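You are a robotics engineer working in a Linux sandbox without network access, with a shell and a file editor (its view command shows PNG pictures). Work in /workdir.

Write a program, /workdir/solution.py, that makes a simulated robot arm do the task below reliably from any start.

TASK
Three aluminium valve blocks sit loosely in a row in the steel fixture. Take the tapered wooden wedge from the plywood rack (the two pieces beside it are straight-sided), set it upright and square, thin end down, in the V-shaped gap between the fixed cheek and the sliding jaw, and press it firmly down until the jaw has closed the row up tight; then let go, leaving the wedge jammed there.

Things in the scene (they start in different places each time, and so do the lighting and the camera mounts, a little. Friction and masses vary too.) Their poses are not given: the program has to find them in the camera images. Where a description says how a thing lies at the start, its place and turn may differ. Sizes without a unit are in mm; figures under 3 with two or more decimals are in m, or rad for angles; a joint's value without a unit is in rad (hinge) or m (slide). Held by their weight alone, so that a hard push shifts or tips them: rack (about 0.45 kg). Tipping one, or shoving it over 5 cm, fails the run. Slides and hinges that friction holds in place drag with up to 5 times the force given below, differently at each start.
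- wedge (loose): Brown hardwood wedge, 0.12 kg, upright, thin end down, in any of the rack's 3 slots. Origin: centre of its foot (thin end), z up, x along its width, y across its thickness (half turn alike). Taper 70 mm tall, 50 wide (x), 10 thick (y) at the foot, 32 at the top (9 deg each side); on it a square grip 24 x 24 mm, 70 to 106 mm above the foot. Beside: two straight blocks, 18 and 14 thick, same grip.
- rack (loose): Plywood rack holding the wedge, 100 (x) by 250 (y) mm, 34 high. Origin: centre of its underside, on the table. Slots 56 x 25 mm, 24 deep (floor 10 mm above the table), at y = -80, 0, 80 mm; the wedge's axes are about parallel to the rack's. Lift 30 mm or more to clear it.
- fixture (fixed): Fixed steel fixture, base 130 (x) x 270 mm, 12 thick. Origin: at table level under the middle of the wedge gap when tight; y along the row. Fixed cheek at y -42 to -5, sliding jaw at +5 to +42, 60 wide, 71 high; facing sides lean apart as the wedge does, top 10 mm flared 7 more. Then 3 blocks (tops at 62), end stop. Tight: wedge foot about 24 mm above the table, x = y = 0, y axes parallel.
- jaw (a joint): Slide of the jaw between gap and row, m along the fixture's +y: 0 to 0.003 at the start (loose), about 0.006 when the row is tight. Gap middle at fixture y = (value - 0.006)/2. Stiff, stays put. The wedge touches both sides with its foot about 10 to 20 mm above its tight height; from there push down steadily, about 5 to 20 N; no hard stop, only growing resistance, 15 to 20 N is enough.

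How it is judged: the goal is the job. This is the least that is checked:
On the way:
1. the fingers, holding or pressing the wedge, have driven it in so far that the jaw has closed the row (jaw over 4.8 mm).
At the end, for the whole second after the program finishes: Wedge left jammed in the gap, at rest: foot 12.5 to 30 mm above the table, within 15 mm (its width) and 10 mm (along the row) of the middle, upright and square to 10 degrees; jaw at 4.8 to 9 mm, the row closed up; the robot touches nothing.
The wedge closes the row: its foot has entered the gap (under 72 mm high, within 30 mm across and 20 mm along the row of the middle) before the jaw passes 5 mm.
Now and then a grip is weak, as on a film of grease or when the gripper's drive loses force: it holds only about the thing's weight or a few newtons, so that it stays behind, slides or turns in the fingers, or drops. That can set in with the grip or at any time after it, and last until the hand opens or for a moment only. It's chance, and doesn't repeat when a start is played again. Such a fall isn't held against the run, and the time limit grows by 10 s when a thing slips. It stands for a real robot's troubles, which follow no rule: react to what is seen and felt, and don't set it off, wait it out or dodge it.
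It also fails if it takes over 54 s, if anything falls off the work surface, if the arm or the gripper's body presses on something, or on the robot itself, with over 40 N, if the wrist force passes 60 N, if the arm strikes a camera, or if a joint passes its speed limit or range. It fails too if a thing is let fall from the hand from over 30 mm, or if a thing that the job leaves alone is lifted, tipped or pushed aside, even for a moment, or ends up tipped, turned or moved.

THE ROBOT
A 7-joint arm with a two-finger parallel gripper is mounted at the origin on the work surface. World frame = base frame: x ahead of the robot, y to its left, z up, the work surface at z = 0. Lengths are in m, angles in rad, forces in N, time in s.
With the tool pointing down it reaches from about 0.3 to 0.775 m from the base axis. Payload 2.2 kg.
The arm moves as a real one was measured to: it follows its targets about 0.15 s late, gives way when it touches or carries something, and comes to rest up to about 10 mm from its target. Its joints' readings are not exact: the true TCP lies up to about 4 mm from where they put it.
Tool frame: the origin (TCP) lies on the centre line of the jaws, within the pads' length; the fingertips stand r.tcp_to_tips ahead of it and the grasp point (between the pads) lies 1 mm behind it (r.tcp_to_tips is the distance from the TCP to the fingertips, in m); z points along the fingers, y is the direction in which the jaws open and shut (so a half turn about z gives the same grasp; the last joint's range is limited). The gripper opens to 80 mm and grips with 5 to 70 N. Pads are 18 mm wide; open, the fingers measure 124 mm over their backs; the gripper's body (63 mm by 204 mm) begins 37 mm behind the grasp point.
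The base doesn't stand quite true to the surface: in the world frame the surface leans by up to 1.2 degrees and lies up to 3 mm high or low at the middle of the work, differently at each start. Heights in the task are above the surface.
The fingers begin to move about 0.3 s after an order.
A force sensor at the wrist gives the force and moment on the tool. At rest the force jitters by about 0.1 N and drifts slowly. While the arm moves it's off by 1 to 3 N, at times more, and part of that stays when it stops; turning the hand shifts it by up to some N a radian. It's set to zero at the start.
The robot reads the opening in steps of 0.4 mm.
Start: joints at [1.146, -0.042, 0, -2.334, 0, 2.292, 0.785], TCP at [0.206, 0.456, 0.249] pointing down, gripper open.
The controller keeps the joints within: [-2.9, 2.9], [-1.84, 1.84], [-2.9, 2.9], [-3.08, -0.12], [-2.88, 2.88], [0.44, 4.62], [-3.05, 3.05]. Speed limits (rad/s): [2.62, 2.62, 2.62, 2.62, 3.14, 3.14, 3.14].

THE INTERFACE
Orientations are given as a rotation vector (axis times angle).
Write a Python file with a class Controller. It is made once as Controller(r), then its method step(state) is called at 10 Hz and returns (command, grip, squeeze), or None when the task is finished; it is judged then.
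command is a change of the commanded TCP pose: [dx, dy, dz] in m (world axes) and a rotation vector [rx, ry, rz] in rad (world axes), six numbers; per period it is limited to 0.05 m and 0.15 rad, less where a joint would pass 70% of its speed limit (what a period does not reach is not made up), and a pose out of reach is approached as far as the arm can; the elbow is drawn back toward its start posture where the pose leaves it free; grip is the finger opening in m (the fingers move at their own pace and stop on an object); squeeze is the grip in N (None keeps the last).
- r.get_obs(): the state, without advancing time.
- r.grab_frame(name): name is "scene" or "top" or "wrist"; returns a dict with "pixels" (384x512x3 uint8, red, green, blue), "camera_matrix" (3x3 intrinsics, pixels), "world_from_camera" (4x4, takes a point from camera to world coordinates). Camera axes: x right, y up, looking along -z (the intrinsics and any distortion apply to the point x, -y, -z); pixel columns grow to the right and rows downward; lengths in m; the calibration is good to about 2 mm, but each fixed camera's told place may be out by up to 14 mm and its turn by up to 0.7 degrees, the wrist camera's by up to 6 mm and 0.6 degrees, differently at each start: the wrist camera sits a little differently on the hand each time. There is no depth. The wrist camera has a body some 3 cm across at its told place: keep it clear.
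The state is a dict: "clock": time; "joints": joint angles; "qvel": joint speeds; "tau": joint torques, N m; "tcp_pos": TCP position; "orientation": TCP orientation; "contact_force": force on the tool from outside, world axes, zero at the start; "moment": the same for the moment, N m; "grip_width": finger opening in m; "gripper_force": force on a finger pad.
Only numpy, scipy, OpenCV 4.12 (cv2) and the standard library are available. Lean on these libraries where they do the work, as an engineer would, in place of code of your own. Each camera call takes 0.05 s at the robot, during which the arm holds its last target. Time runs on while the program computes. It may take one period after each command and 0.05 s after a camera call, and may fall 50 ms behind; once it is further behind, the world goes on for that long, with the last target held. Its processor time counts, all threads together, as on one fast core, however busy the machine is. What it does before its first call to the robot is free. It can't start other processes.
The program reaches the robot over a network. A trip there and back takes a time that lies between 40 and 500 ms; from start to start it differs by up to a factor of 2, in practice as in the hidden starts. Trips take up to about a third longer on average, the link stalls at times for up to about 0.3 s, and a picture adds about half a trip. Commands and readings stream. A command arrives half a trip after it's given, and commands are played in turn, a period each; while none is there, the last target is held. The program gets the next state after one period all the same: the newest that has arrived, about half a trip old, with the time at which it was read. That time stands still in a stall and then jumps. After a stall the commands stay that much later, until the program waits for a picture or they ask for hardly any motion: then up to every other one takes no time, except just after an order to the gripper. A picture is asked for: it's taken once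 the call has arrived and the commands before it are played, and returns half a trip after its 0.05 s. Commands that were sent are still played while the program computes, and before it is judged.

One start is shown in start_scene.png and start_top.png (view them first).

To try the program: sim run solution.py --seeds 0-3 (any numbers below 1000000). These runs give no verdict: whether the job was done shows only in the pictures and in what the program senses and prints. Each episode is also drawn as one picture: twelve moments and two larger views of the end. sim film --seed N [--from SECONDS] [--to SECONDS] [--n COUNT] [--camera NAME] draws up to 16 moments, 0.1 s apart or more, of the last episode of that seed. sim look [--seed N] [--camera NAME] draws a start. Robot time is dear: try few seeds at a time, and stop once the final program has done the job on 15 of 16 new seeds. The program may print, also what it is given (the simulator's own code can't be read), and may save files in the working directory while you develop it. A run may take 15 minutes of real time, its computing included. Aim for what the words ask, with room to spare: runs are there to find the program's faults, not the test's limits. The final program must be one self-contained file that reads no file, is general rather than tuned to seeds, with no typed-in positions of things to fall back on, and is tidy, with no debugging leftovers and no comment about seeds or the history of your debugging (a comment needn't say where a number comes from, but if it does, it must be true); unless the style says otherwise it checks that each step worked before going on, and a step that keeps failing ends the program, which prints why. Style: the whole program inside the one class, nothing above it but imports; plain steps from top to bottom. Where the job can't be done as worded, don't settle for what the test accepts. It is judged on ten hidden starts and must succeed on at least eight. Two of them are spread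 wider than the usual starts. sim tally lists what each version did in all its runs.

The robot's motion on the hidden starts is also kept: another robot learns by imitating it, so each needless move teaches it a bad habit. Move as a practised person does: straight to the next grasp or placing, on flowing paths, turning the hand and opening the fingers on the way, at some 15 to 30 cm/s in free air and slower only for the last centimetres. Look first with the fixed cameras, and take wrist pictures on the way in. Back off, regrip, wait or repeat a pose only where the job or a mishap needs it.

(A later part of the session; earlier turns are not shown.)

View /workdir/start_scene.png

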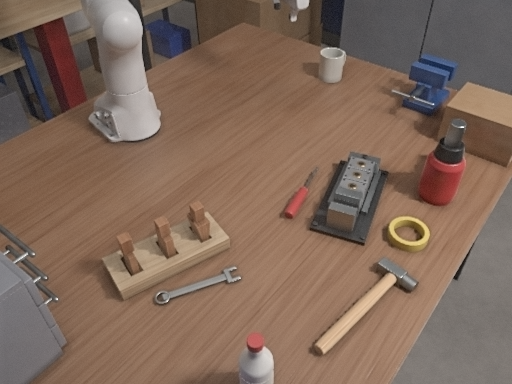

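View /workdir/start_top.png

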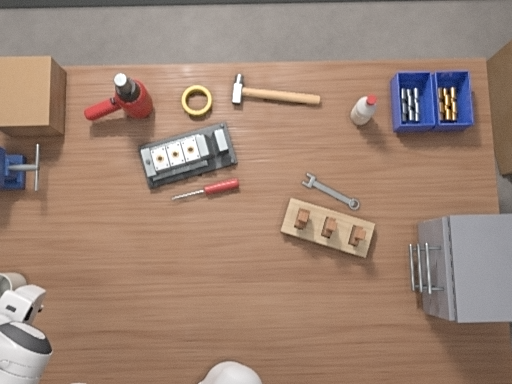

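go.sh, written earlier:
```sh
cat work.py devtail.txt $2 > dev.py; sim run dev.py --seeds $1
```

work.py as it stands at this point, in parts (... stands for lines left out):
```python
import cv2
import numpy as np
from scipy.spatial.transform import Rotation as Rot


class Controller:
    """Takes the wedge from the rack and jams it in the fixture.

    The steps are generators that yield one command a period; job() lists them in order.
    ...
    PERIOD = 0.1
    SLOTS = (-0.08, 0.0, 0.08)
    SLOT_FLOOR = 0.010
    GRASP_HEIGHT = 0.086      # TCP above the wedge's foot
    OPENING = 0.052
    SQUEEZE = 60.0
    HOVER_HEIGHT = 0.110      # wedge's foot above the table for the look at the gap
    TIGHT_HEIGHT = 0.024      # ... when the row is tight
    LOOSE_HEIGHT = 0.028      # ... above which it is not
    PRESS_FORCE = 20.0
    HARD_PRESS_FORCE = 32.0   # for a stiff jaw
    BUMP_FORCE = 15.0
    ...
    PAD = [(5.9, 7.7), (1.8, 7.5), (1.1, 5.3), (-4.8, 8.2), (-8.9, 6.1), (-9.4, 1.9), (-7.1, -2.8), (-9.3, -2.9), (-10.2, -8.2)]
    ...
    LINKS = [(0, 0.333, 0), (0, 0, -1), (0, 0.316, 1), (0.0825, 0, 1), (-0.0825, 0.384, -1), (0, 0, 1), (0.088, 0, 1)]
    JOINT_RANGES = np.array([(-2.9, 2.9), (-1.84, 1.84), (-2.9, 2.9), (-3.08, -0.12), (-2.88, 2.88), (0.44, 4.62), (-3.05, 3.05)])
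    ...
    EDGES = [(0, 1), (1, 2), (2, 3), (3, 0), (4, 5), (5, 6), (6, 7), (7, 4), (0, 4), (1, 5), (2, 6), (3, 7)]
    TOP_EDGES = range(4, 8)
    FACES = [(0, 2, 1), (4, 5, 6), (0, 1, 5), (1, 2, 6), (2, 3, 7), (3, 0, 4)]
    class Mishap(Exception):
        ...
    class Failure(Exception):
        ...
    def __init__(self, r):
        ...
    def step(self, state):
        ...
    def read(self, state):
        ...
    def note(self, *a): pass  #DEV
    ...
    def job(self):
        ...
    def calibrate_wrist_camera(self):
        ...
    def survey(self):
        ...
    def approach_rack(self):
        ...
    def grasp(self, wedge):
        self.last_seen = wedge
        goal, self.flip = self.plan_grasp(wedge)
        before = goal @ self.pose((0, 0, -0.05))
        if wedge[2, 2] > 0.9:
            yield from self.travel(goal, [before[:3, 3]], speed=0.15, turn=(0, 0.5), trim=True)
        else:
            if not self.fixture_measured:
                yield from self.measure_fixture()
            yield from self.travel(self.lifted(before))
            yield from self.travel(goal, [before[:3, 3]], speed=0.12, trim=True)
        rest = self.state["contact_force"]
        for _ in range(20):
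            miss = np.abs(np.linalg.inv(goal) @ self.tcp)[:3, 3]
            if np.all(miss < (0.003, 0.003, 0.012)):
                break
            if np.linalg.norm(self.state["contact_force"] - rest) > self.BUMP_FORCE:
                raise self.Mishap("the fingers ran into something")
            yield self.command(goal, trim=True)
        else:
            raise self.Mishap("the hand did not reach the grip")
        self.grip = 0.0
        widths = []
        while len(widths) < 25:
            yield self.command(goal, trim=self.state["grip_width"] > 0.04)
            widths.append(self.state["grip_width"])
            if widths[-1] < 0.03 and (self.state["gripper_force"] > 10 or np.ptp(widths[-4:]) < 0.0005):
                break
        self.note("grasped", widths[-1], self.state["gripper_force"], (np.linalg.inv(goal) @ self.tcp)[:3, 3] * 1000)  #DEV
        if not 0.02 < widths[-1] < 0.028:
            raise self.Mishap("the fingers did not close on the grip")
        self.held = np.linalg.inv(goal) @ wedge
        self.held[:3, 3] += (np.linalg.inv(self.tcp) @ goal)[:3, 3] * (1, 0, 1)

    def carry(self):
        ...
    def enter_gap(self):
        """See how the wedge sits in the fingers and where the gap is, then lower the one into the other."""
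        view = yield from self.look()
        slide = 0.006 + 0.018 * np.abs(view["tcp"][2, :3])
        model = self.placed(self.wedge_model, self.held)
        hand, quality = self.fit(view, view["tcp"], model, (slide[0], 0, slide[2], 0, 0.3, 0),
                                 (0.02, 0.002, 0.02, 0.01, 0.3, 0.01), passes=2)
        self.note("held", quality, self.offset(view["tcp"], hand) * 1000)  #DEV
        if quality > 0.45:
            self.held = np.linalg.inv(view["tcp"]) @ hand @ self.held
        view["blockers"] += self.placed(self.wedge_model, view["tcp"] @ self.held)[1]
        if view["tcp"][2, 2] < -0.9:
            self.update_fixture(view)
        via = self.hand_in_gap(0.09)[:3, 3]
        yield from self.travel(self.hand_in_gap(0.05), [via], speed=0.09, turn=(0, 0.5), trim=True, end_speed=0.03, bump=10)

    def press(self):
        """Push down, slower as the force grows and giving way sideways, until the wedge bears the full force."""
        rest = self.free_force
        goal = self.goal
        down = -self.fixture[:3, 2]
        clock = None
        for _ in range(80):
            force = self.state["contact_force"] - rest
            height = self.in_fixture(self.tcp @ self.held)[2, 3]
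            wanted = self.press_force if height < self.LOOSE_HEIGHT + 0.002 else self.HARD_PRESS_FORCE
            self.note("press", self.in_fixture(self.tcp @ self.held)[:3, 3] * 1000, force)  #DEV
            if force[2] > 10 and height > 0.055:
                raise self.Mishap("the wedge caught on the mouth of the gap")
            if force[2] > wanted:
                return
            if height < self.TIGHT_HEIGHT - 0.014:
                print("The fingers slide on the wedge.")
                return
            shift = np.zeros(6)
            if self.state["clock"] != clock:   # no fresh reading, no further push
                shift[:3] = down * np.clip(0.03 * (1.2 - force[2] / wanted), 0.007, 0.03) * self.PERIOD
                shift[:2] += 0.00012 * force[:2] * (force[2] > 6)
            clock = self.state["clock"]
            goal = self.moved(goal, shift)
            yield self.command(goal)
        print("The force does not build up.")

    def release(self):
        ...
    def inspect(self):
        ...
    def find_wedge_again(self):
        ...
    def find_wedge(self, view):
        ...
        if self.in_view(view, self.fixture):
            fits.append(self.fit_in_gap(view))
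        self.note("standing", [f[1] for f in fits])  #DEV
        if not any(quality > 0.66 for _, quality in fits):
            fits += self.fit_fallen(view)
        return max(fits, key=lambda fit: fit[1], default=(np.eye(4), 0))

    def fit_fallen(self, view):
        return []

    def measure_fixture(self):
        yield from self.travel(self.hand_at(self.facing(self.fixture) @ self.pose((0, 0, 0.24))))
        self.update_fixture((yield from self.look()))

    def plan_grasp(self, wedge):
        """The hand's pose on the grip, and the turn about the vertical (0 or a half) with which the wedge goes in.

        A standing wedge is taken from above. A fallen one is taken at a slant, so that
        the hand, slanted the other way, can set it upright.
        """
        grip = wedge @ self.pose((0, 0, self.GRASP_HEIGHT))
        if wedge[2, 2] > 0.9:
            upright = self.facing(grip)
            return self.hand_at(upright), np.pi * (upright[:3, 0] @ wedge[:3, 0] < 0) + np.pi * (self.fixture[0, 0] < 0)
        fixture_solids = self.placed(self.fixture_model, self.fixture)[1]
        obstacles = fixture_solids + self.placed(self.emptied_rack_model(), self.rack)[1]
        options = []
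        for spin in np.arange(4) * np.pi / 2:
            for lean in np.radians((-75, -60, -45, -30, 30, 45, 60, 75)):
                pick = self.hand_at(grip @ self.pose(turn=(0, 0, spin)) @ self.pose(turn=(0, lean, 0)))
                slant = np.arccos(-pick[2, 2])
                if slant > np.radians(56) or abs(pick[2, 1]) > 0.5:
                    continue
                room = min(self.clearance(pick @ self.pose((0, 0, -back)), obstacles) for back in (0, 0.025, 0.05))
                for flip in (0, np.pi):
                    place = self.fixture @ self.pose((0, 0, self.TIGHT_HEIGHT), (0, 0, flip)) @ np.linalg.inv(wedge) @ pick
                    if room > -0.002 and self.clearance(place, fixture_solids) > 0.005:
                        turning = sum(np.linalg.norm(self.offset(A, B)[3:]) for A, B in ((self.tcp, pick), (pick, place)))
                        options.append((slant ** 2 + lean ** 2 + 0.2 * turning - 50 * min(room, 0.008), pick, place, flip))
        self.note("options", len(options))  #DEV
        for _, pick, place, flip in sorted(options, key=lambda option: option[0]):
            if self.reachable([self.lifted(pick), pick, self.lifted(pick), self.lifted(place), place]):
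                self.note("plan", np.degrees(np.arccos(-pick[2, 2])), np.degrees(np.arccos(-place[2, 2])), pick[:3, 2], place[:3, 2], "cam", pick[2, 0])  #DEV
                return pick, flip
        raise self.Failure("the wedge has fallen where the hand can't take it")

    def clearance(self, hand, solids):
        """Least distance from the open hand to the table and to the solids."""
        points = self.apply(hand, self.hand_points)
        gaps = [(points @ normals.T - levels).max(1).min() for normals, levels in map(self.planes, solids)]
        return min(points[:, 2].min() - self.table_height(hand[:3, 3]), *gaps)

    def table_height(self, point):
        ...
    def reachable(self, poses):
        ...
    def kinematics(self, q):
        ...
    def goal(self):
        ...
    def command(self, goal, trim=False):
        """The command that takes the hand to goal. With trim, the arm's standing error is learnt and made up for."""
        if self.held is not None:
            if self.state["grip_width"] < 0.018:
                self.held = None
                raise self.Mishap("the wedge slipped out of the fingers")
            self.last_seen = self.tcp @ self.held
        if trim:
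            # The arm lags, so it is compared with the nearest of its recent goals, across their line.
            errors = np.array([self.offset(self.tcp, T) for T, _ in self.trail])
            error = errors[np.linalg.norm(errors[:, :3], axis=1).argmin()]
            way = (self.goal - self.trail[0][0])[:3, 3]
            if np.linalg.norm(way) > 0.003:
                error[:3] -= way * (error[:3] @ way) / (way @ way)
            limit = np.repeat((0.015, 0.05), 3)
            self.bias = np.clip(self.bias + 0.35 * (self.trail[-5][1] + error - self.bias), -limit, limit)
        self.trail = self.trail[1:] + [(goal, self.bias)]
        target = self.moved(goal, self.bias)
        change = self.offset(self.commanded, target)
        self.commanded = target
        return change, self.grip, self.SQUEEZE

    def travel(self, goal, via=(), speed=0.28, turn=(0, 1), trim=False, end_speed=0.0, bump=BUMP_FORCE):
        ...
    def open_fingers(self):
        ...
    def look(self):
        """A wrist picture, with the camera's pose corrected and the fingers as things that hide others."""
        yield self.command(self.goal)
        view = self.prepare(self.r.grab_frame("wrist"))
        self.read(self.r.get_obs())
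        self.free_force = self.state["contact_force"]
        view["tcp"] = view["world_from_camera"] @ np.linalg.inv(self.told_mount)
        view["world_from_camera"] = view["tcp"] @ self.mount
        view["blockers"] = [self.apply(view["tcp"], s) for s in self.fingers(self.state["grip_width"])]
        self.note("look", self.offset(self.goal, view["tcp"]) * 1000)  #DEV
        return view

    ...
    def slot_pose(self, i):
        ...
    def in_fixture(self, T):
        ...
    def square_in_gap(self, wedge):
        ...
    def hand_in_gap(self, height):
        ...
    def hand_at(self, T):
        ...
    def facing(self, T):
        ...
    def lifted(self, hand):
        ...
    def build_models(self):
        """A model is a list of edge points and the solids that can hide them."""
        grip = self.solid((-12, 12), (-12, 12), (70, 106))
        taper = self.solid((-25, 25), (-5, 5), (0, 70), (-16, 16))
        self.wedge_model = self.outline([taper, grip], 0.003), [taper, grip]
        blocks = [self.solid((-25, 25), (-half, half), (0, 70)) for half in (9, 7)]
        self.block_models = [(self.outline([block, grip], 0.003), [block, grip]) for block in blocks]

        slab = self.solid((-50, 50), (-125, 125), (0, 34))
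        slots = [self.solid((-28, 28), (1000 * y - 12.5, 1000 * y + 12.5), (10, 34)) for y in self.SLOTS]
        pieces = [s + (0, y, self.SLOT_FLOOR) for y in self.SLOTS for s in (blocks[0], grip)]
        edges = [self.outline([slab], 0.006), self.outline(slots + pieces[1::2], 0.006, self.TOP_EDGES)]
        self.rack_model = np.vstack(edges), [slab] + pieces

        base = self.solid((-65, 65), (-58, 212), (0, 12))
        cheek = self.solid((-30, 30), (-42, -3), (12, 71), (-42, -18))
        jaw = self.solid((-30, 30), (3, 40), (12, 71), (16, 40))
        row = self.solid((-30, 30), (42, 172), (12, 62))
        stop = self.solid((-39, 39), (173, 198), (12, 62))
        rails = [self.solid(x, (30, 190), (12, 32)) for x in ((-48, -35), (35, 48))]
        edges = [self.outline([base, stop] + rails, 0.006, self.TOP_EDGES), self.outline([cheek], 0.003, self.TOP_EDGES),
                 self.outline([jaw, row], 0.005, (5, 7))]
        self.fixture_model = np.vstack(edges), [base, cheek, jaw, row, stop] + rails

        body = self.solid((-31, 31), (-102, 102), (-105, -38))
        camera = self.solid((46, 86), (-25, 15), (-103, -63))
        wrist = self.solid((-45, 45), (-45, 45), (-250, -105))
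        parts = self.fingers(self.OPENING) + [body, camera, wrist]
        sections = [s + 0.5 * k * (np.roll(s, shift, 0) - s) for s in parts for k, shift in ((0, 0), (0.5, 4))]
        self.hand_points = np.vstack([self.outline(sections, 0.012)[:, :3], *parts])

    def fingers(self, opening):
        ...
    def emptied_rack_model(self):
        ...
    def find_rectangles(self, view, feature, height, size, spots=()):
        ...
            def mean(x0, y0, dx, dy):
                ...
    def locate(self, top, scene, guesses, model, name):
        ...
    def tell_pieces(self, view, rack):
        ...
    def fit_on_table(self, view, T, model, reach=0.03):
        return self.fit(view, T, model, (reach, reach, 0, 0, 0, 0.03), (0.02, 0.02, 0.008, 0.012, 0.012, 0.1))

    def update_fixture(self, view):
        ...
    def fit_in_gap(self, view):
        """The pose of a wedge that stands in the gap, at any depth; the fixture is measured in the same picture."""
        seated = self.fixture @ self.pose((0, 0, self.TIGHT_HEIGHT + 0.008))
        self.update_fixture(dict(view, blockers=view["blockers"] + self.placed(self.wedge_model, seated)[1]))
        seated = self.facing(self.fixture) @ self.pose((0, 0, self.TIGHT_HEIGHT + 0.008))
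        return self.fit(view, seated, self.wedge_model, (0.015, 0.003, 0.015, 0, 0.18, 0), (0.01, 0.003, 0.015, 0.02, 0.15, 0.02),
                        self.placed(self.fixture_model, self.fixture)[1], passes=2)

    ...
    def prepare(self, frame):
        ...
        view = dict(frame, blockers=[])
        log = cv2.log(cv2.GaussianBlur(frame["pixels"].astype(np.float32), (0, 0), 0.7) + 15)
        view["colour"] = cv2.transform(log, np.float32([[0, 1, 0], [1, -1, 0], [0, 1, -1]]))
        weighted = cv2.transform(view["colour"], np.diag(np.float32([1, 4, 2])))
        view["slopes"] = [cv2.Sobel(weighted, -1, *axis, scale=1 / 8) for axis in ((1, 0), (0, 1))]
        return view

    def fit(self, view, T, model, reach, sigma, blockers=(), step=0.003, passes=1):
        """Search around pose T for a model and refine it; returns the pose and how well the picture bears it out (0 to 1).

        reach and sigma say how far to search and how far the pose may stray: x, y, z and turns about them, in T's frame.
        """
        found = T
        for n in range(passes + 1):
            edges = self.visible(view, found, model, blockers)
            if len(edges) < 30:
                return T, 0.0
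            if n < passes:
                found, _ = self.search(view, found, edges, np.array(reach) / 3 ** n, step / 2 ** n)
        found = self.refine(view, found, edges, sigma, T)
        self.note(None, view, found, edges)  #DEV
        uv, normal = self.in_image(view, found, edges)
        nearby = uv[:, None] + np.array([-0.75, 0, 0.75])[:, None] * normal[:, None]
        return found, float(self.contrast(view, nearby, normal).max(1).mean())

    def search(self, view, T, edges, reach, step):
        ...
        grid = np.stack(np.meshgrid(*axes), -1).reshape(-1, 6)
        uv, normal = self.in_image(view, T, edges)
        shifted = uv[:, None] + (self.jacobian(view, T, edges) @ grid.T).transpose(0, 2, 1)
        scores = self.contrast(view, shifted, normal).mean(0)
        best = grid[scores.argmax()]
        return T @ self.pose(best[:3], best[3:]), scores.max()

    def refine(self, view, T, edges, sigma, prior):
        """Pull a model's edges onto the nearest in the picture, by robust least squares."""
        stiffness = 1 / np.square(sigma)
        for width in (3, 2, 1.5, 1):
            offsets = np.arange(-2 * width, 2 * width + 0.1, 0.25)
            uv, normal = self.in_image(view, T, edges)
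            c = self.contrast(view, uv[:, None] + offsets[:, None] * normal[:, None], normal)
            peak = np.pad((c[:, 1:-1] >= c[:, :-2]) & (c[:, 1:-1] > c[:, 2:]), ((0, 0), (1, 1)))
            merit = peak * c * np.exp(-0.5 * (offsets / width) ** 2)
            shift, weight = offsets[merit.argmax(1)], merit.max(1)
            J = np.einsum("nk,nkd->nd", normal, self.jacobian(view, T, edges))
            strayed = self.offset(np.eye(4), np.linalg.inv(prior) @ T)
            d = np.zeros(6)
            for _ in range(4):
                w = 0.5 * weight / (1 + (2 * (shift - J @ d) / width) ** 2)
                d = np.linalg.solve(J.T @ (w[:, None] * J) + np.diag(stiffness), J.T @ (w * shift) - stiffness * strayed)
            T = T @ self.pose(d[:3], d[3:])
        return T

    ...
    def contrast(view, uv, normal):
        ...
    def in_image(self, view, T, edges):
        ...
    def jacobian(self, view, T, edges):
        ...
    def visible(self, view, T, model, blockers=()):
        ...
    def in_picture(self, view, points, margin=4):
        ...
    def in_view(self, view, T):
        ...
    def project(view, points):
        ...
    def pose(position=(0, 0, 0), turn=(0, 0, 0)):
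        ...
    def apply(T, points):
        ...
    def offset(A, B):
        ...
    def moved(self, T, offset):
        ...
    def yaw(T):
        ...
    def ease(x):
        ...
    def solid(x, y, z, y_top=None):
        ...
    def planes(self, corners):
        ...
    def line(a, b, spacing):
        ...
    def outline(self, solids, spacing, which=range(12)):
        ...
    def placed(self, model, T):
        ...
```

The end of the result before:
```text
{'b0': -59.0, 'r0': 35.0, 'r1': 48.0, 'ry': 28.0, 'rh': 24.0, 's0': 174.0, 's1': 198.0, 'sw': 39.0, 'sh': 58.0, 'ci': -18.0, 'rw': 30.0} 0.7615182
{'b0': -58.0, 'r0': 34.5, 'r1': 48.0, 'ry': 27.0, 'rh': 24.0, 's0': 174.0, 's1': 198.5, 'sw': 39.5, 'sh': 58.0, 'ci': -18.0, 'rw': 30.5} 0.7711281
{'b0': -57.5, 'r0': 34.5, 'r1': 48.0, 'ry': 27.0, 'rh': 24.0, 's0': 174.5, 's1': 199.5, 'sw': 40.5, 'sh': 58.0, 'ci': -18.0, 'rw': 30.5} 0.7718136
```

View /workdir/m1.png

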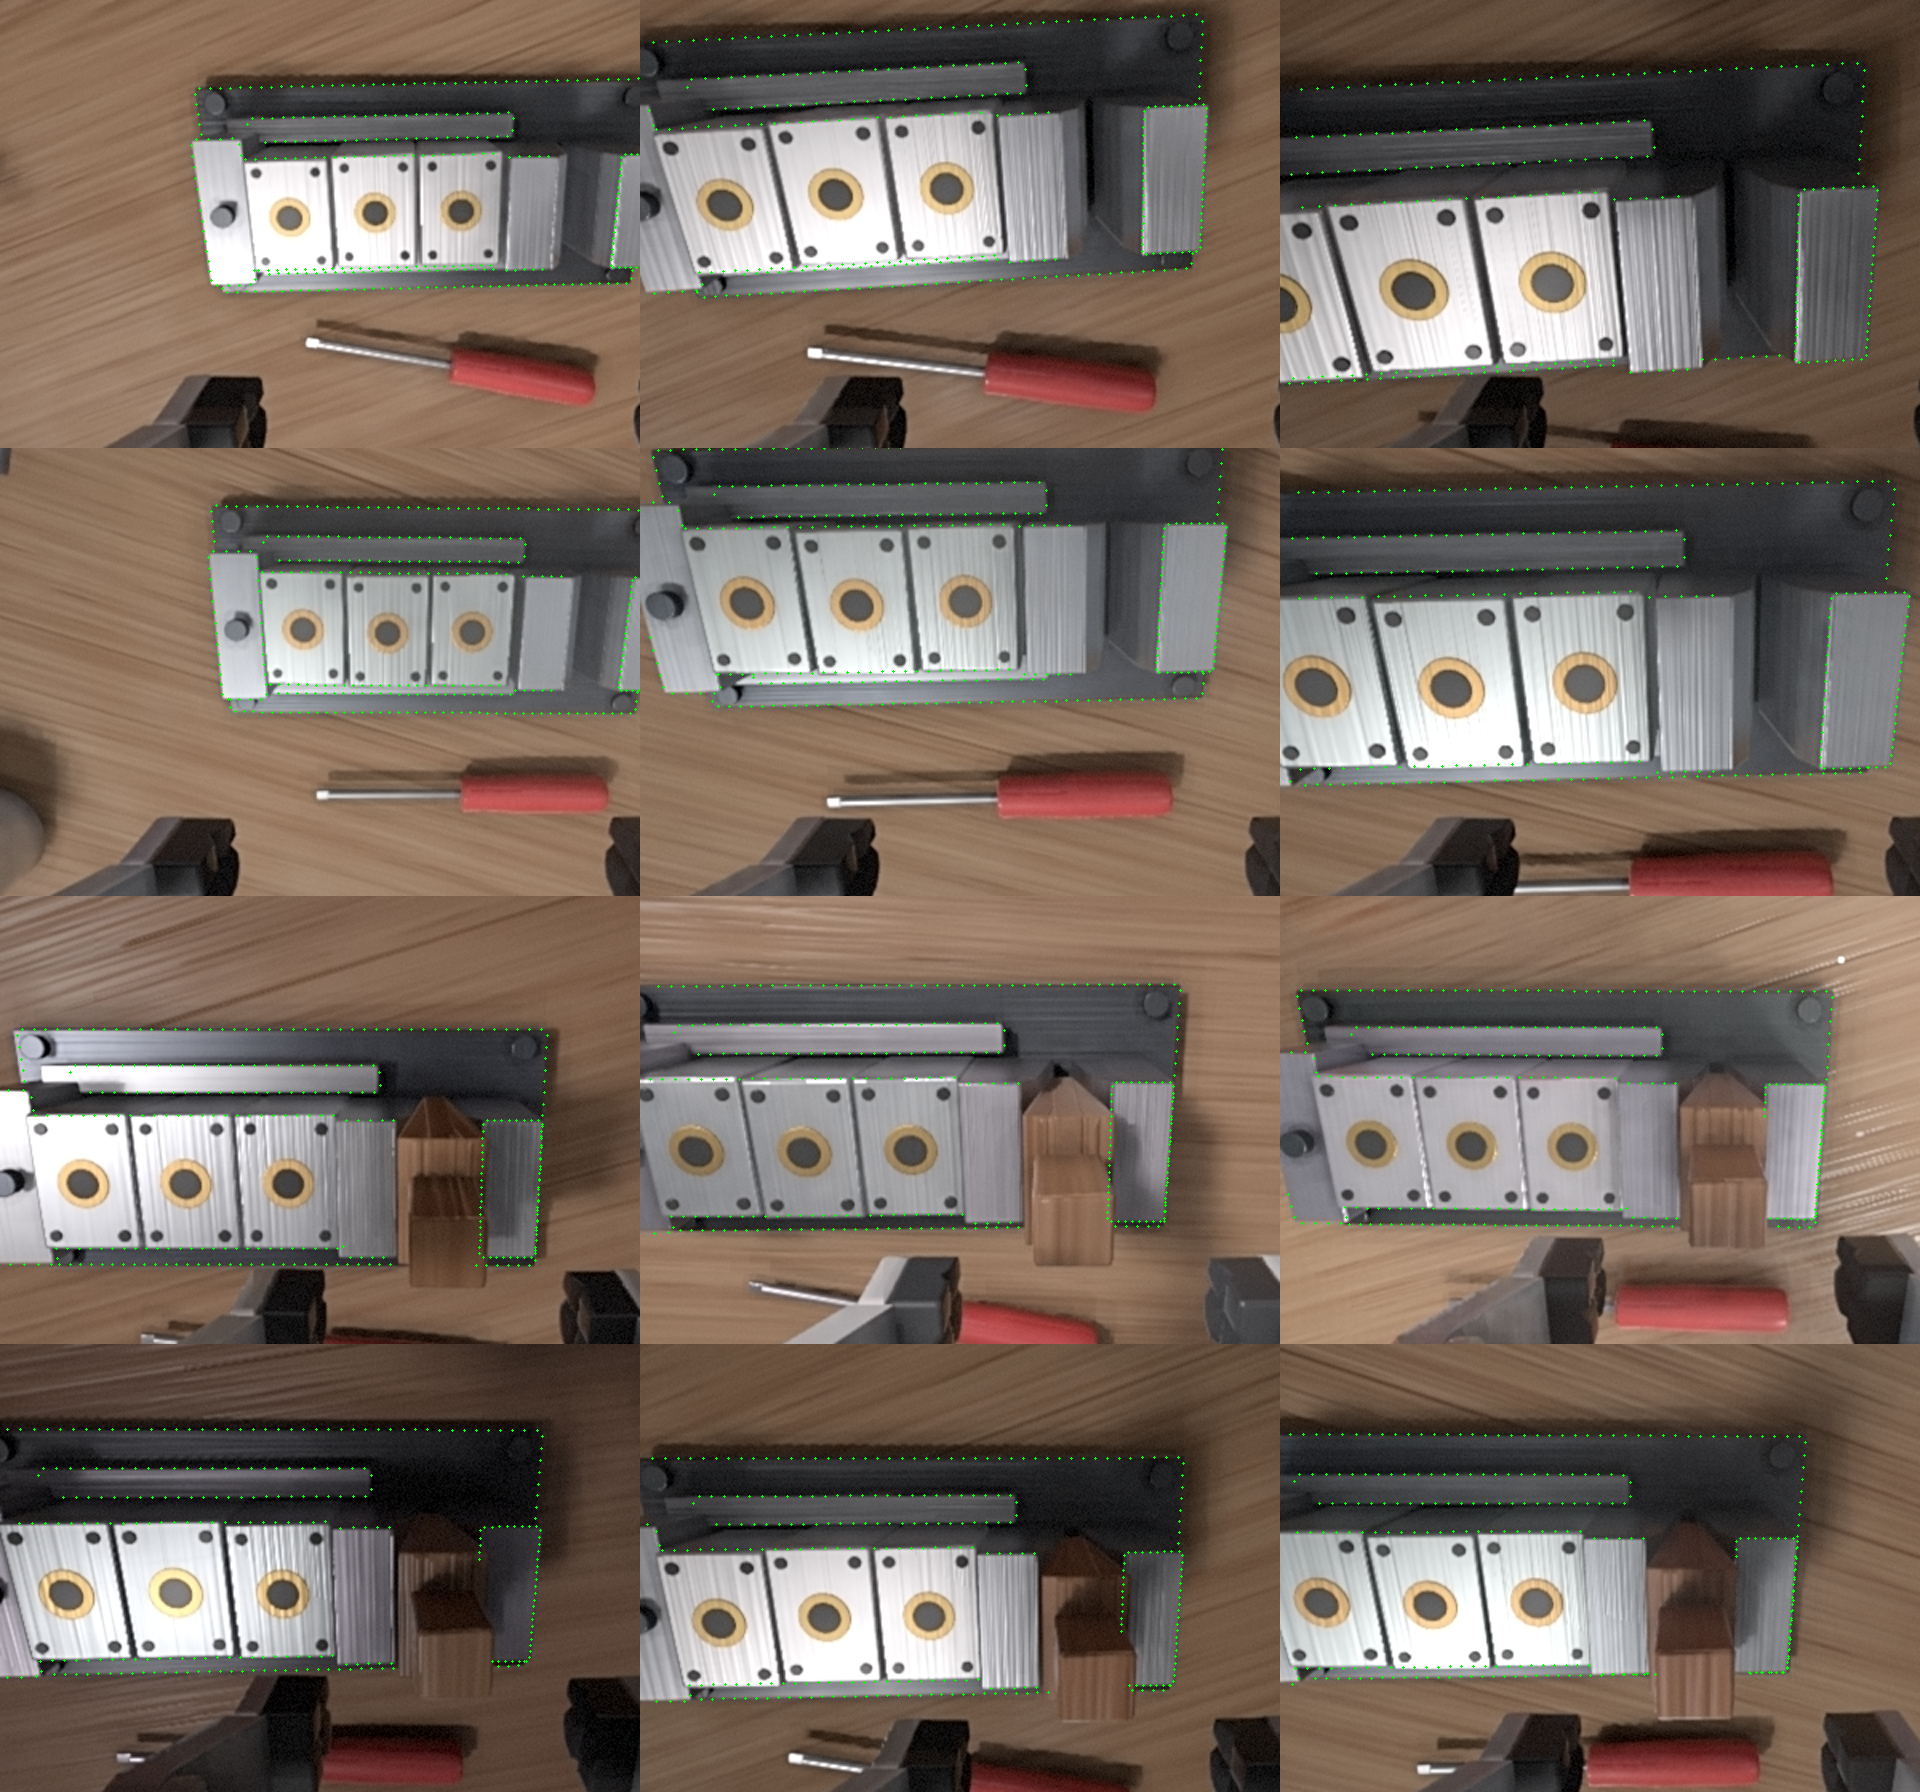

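```bash
cd /workdir; python3 - <<'E'
s=open('work.py').read()
def rep(a,b):
    global s
    assert s.count(a)==1,(s.count(a),a)
    s=s.replace(a,b)
rep("(42, 172), (12, 62))","(42, 173), (12, 62))")
rep("self.solid((-39, 39), (173, 198), (12, 62))","self.solid((-40, 40), (174, 199), (12, 58))")
rep("self.solid(x, (30, 190), (12, 32)) for x in ((-48, -35), (35, 48))","self.solid(x, (27, 180), (12, 24)) for x in ((-48, -34.5), (34.5, 48))")
rep('''for s in self.fingers(self.state["grip_width"])]''','''for s in self.fingers(self.state["grip_width"]) + [self.palm]]''')
rep('''        camera = self.solid(''','''        self.palm = self.solid((-31, 31), (-102, 102), (-105, -54))   # the body without its rounded front
        camera = self.solid(''')
rep('''            self.bias = np.clip(self.bias + 0.35 * (self.trail[-5][1] + error - self.bias), -limit, limit)''',
'''            gain = 0.35 / (1 + (np.linalg.norm(self.state["qvel"]) / 0.15) ** 2)   # errors in fast motion don't last
            self.bias = np.clip(self.bias + gain * (self.trail[-5][1] + error - self.bias), -limit, limit)''')
rep("np.all(miss < (0.003, 0.003, 0.012))","np.all(miss < (0.005, 0.004, 0.02))")
rep('''            yield self.command(goal)
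        print("The force''','''            yield self.command(goal, trim=height > 0.048 and force[2] < 3)
        print("The force''')
rep('''        hand, quality = self.fit(view, view["tcp"], model, (slide[0], 0, slide[2], 0, 0.3, 0),
                                 (0.02, 0.002, 0.02, 0.01, 0.3, 0.01), passes=2)
''','''        hand, quality = self.fit(view, view["tcp"], model, (0.004, 0, 0.004, 0, 0, 0), (0.004, 0.001, 0.004, 0.005, 0.02, 0.005), step=0.001)
        slid = self.fit(view, view["tcp"], model, (slide[0], 0, slide[2], 0, 0.3, 0), (0.02, 0.001, 0.02, 0.005, 0.3, 0.005), starts=4)
        self.note("held?", quality, slid[1])  #DEV
        if slid[1] > quality + 0.03:
            hand, quality = slid
''')
rep("self.placed(self.fixture_model, self.fixture)[1], passes=2)","self.placed(self.fixture_model, self.fixture)[1], starts=4)")
rep("(0.02, 0.02, 0.008, 0.012, 0.012, 0.1))","(0.02, 0.02, 0.008, 0.012, 0.012, 0.1), starts=2)")
a=s.index("    def fit(self, view");b=s.index("    def refine(")
s=s[:a]+'''    def fit(self, view, T, model, reach, sigma, blockers=(), step=0.003, starts=1):
        """Search around pose T for a model and refine it; returns the pose and how well the picture bears it out (0 to 1).

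        reach and sigma say how far to search and how far the pose may stray: x, y, z and turns about them, in T's frame.
        """
        best = T, 0.0
        edges = self.visible(view, T, model, blockers)
        for found, _ in self.search(view, T, edges, reach, step, starts):
            edges = self.visible(view, found, model, blockers)
            if len(edges) < 30:
                continue
            if starts > 1:
                found = self.search(view, found, edges, np.minimum(reach, np.repeat((step, 0.03), 3)), step / 3)[0][0]
            found = self.refine(view, found, edges, sigma, T)
            uv, normal = self.in_image(view, found, edges)
            nearby = uv[:, None] + np.array([-0.75, 0, 0.75])[:, None] * normal[:, None]
            best = max(best, (found, float(self.contrast(view, nearby, normal).max(1).mean())), key=lambda fit: fit[1])
        self.note(None, view, best[0], edges)  #DEV
        return best

    def search(self, view, T, edges, reach, step, count=1):
        """The best peaks on a grid of poses around T, each with its score."""
        if len(edges) < 30:
            return []
        edges = edges[::len(edges) // 150 + 1]
        axes = [np.arange(-round(r / s), round(r / s) + 1) * s for r, s in zip(reach, np.repeat((step, 0.03), 3))]
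        grid = np.stack(np.meshgrid(*axes), -1)
        uv, normal = self.in_image(view, T, edges)
        shifted = uv[:, None] + (self.jacobian(view, T, edges) @ grid.reshape(-1, 6).T).transpose(0, 2, 1)
        scores = self.contrast(view, shifted, normal).mean(0).reshape(grid.shape[:-1])
        peaks = scores == maximum_filter(scores, 3)
        ranked = sorted(zip(scores[peaks], grid[peaks]), key=lambda peak: -peak[0])
        return [(T @ self.pose(d[:3], d[3:]), score) for score, d in ranked[:count]]

'''+s[b:]
rep("from scipy.spatial","from scipy.ndimage import maximum_filter\nfrom scipy.spatial")
rep('''    def fit_fallen(self, view):
        return []
''','''    def fit_fallen(self, view):
        """Fits of the wedge lying on its broad or its narrow side, around the reddest unexplained spots in the picture."""
        solids = self.placed(self.emptied_rack_model(), self.rack)[1] + self.placed(self.fixture_model, self.fixture)[1]
        pieces = self.placed(self.emptied_rack_model(), self.rack)[1][1:]
        light, red, _ = cv2.split(view["colour"] - np.median(view["colour"], (0, 1)))
        wood = np.clip(red / 0.1, -0.5, 1) * (red < 0.4)
        for corners in pieces + view["blockers"]:
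            cv2.fillConvexPoly(wood, cv2.convexHull(self.project(view, corners).clip(-2000, 2000).astype(np.int32)), 0)
        wood = cv2.GaussianBlur(wood, (0, 0), 12) - 0.5 * cv2.blur(wood, (121, 121))
        rows, columns = np.nonzero(wood == maximum_filter(wood, 41))
        centre = self.pose((0, 0, -0.055))
        sides = [self.pose(turn=turn) @ centre for turn in ((np.arctan2(70, 11), 0, 0), (0, np.pi / 2, 0))]
        sides = [self.placed(self.wedge_model, side) + (side,) for side in sides]
        fits = []
        for i in np.argsort(-wood[rows, columns])[:4]:
            guesses = []
            for edges, parts, side in sides:
                spot = self.resting_spot(view, (columns[i], rows[i]), -np.min(parts, (0, 1))[2], solids)
                for angle in np.radians(np.arange(0, 360, 12)):
                    T = self.pose(spot, (0, 0, angle))
                    seen = self.visible(view, T, (edges[::2], parts))
                    guesses += [(score, P, (edges, parts), side) for P, score in self.search(view, T, seen, (0.03, 0.03, 0, 0, 0, 0), 0.003)]
            for _, T, model, side in sorted(guesses, key=lambda guess: -guess[0])[:4]:
                T, quality = self.fit(view, T, model, (0.004, 0.004, 0, 0, 0, 0.12), (0.01, 0.01, 0.004, 0.05, 0.05, 0.2), pieces, 0.002, 2)
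                fits.append((T @ side, quality))
            self.note("spot", columns[i], rows[i], wood[rows[i], columns[i]], np.array([f[1] for f in fits[-4:]]))  #DEV
            if max((quality for _, quality in fits), default=0) > 0.68:
                break
        return fits

    def resting_spot(self, view, pixel, rise, solids):
        """Where the ray through a pixel is rise above the table, or above the rack or fixture if they are there."""
        camera = view["world_from_camera"]
        ray = camera[:3, :3] @ (np.linalg.solve(view["camera_matrix"], (*pixel, 1)) * (1, -1, -1))
        points = camera[:3, 3] + np.outer((np.arange(0.08, -0.02, -0.001) + rise - camera[2, 3]) / ray[2], ray)
        below = points - (0, 0, rise)
        solid = below[:, 2] < self.table_height(points[-1])
        for normals, levels in map(self.planes, solids):
            solid |= (below @ normals.T - levels).max(1) < 0
        return points[solid.argmax()]
''')
open('work.py','w').write(s)
E
cat > mkdrop.sh <<'E'
cat > drop.txt <<EOF
_D=Controller
class Controller(_D):
    n=0;when=None
    def step(s,st):
        c=_D.step(s,st)
        if s.held is not None or s.n: s.n+=1
        if c is not None and s.n and s.when is None:
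            if $1:
                s.when=s.n;print('DROP at',s.n,s.goal[:3,3])
        if c is not None and s.when is not None and s.n<s.when+${2:-3}: c=(c[0],${3:-0.03},c[2])
        return c
EOF
E
bash mkdrop.sh "s.n>3 and (s.goal-s.rack)[1,3]>0.5*((s.fixture-s.rack)[1,3])"; bash go.sh 6-9 drop.txt
```

```text
seed 6: ran (13.83 s, 1.3 s of it while the program computed)
  peaks (forces smoothed over 0.04 s; joint_speed as a share of its limit): {'wrist_N': 3.19, 'joint_speed': 0.3}
  printed:
    0.0 mount 0.85 [-0.805 -2.897  3.452]
    0.0 fixture [0.762 0.656] 0.72 [ 0.406  0.138 -0.082]
    0.0 rack [0.755 0.271 0.376] 0.70 [ 0.427 -0.212  0.146]
    0.0 votes [-0.097 -0.113  0.009]
    5.0 look [-5.489  1.78   1.016 -4.33  12.438 -9.595]
    5.0 wrist votes [-0.03  -0.146  0.134] 0.75 [ 0.428 -0.21   0.004] [1.04  2.361 3.705]
    7.7 grasped 0.02 59.18 [ 0.429 -1.883 -0.422]
    DROP at 10 [ 0.414 -0.022  0.198]
    10.2 look [ -0.394  -5.966   1.155 -14.577 -16.491  30.222]
    10.2 held? 0.29 0.38
    10.2 held 0.38 [  3.935  -0.173  17.286  17.784 342.729  -4.807]
    10.2 fixture 0.77 [ 4.565 -2.286  3.618] [ 0.399  0.792 -0.204]
    Mishap: the wedge slipped out of the fingers
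    11.5 look [  8.425  -2.662  -2.475  -4.599 -28.638  -5.778]
    11.5 fixture 0.77 [-0.484  0.425  0.203] [ 0.166  0.079 -0.077]
    11.5 standing [0.45034024119377136]
    11.5 spot 315 202 0.54880935 [0.632 0.628 0.529 0.527]
    11.5 spot 447 174 0.35165974 [0.379 0.356 0.361 0.358]
    11.5 spot 226 292 0.3252434 [0.472 0.455 0.469 0.513]
    11.5 spot 0 279 0.30812445 [0.454 0.374 0.359 0.368]
    11.5 found 0.63 [[-0.665  0.085 -0.742  0.388]  [-0.745 -0.141  0.652  0.018]  [-0.049  0.986  0.157  0.01 ]]
    11.5 options 4
    Giving up: the wedge has fallen where the hand can't take it
    key 3493
seed 7: ran (39.54 s, 1.23 s of it while the program computed)
  peaks (forces smoothed over 0.04 s; joint_speed as a share of its limit): {'wrist_N': 35.74, 'joint_speed': 0.68}
  printed:
    0.0 mount 0.85 [-0.905  0.892  0.673]
    0.0 fixture [0.777 0.676] 0.73 [ 0.562  0.057 -0.188]
    0.0 rack [0.778 0.567 0.376] 0.67 [ 0.494 -0.151 -0.189]
    0.0 votes [ 0.144 -0.126 -0.083]
    5.6 look [ -3.116   0.75   -0.429 -22.051  -6.757  -9.132]
    5.6 wrist votes [ 0.029 -0.122 -0.03 ] 0.73 [ 0.495 -0.155  0.003] [ 1.219 -4.288  2.78 ]
    8.2 grasped 0.02 59.25 [ 1.645 -1.468 -2.022]
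    DROP at 15 [ 0.541 -0.027  0.219]
    10.9 look [-2.752 -1.668 -0.147 12.208 -0.812 19.521]
    10.9 held? 0.27 0.30
    10.9 held 0.30 [  -4.054    0.276   14.195  -56.464 -332.158   -4.159]
    10.9 fixture 0.73 [ 0.73  -2.607  3.071] [0.488 0.236 0.015]
    Mishap: the wedge slipped out of the fingers
    12.5 look [  9.609  -2.866  -2.394  -6.383 -25.447  -3.805]
    12.5 fixture 0.72 [-0.537  0.67  -2.261] [ 0.716  0.018 -0.049]
    12.5 standing [0.3902128338813782]
    12.5 spot 174 190 0.45581982 [0.702 0.573 0.582 0.548]
    12.5 found 0.70 [[-0.972 -0.039  0.232  0.546]  [ 0.235 -0.158  0.959  0.021]  [-0.     0.987  0.163  0.079]]
    12.5 options 15
    12.5 plan 35.62 46.14 [-0.137 -0.566 -0.813] [ 0.13   0.709 -0.693] cam -0.58
    18.7 grasped 0.02 59.93 [ 1.489  2.292 -0.031]
    23.3 look [ -6.162   1.162  -3.6   -12.244   1.692  -4.244]
    23.3 held? 0.79 0.80
    23.3 held 0.79 [-0.363 -2.4   -2.365  8.494 -1.628 -0.991]
       press n=21 [(69.5, 0.3), (50.8, 0.0), (45.3, 0.4), (37.7, 2.6), (30.2, 3.9), (25.0, 9.9), (24.8, 17.1)] end [ 0.671  2.048 24.616] [-6.546 -1.529 21.106]
    31.4 look [  6.332   1.997  -2.133  29.97  -40.447   1.829]
    31.4 fixture 0.80 [ 0.89  -0.254  1.639] [ 0.168 -0.576  0.015]
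    31.4 inspect 0.63 [-1.949  0.164 28.803] [-0.16   1.432 -0.066]
    The wedge is not seated yet.
    33.9 grasped 0.02 60.01 [ 2.178 -0.428 -1.343]
       press n=17 [(28.8, 3.4), (28.8, 5.8), (28.7, 10.9), (28.3, 21.5), (27.9, 28.1), (27.6, 32.0)] end [-1.715  0.072 27.503] [-6.448 -1.578 33.302]
    38.0 look [  8.653   2.545  -2.712   1.839 -34.963   1.896]
    38.0 fixture 0.80 [0.127 0.206 0.307] [-0.281 -0.086 -0.133]
    38.0 inspect 0.60 [-1.166 -0.188 25.448] [-0.317  0.439 -0.049]
    The wedge is jammed in the gap.
    key 1251
seed 8: ran (33.37 s, 1.43 s of it while the program computed)
  peaks (forces smoothed over 0.04 s; joint_speed as a share of its limit): {'wrist_N': 23.21, 'joint_speed': 0.41}
  printed:
    0.0 mount 0.86 [0.43  1.575 0.565]
    0.0 fixture [0.786 0.687] 0.73 [0.517 0.17  0.195]
    0.0 rack [0.742 0.322 0.347] 0.68 [ 0.491 -0.32  -0.377]
    0.0 votes [-0.091 -0.146  0.082]
    5.4 look [ -3.089   0.407  -0.575 -27.546  -9.683  -9.425]
    5.4 wrist votes [-0.03  -0.161  0.075] 0.71 [ 0.482 -0.311  0.002] [-9.027  8.708  2.004]
    7.8 grasped 0.02 59.24 [ 0.998 -1.667 -0.32 ]
    DROP at 13 [ 0.51  -0.042  0.197]
    Mishap: the wedge slipped out of the fingers
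    11.7 look [  8.558  -2.756  -3.588 -13.625 -27.352   1.209]
    11.7 fixture 0.80 [-2.978  5.428 -1.982] [0.2   0.083 0.506]
    11.7 standing [0.48563992977142334]
    11.7 spot 233 174 0.36033967 [0.641 0.641 0.57  0.569]
    11.7 spot 298 171 0.3587113 [0.571 0.565 0.486 0.567]
    11.7 spot 0 347 0.3490539 [0.    0.    0.171 0.222]
    11.7 spot 116 245 0.29321826 [0.571 0.537 0.51  0.531]
    11.7 found 0.64 [[-0.96   0.068 -0.271  0.515]  [-0.278 -0.159  0.947  0.006]  [ 0.021  0.985  0.172  0.004]]
    11.7 options 3
    11.7 plan 5.24 75.21 [ 0.004 -0.091 -0.996] [-0.196  0.947 -0.255] cam 0.09
    18.9 grasped 0.02 31.27 [ 0.714  0.643 -1.463]
    23.5 look [  0.999   1.275  -4.218 -14.359  -1.389  -9.75 ]
    23.5 held? 0.81 0.86
    23.5 held 0.86 [-0.159  0.062  0.822 79.547 16.027  0.013]
       press n=21 [(65.2, -0.3), (49.3, -0.2), (42.6, 0.2), (36.8, 2.8), (29.1, 3.8), (26.7, 9.8), (26.4, 17.0)] end [ 0.739  2.484 26.327] [-2.963 -1.417 20.719]
    31.9 look [  4.671   2.077  -6.261  12.258   5.885 -12.258]
    31.9 fixture 0.81 [ 0.336 -0.687  0.793] [ 0.051  0.121 -0.09 ]
    31.9 inspect 0.67 [-0.19  -0.465 25.115] [-0.455 -0.768  0.179]
    The wedge is jammed in the gap.
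    key 6462
seed 9: ran (14.54 s, 1.62 s of it while the program computed)
  peaks (forces smoothed over 0.04 s; joint_speed as a share of its limit): {'wrist_N': 6.6, 'joint_speed': 0.27}
  printed:
    0.0 mount 0.79 [-0.709 -3.185  1.03 ]
    0.0 fixture [0.779 0.69 ] 0.78 [0.639 0.132 0.19 ]
    0.0 rack [0.758 0.492 0.288] 0.70 [ 0.577 -0.25  -0.144]
    0.0 votes [-0.115  0.063 -0.047]
    5.4 look [ -3.677   0.198  -0.649 -27.521 -10.666 -11.181]
    5.4 wrist votes [-0.178  0.106 -0.115] 0.72 [ 0.576 -0.258  0.002] [-1.065 -8.019  2.158]
    7.8 grasped 0.02 59.86 [ 0.699 -0.042 -1.917]
    DROP at 15 [ 0.612 -0.042  0.217]
    10.7 look [-1.8   -1.91  -0.089  7.746 -5.362 12.198]
    10.7 held? 0.31 0.41
    10.7 held 0.41 [ -3.315  -0.449   0.9   -55.268 271.68    1.635]
    10.7 fixture 0.73 [ 1.002  0.397 -3.75 ] [-0.056  0.386  0.343]
    Mishap: the wedge slipped out of the fingers
    12.1 look [ 10.346  -2.8    -1.144 -15.613 -23.753 -10.522]
    12.1 fixture 0.73 [-0.399  0.598 -1.417] [0.    0.127 0.058]
    12.1 standing [0.4651772677898407]
    12.1 spot 327 156 0.6067276 [0.623 0.497 0.477 0.624]
    12.1 spot 249 254 0.3585693 [0.48  0.595 0.579 0.467]
    12.1 spot 348 0 0.34107146 [0.574 0.536 0.565 0.491]
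    12.1 spot 197 254 0.32767433 [0.592 0.468 0.579 0.484]
    12.1 found 0.62 [[-0.278 -0.138  0.951  0.62 ]  [ 0.96  -0.009  0.279  0.02 ]  [-0.03   0.99   0.135  0.005]]
    12.1 options 0
    Giving up: the wedge has fallen where the hand can't take it
    key 2771
seed 6 drawn, picture: /workdir/pics/film_26_6.png
seed 7 drawn, picture: /workdir/pics/film_26_7.png
seed 8 drawn, picture: /workdir/pics/film_26_8.png
seed 9 drawn, picture: /workdir/pics/film_26_9.png
4 run
```

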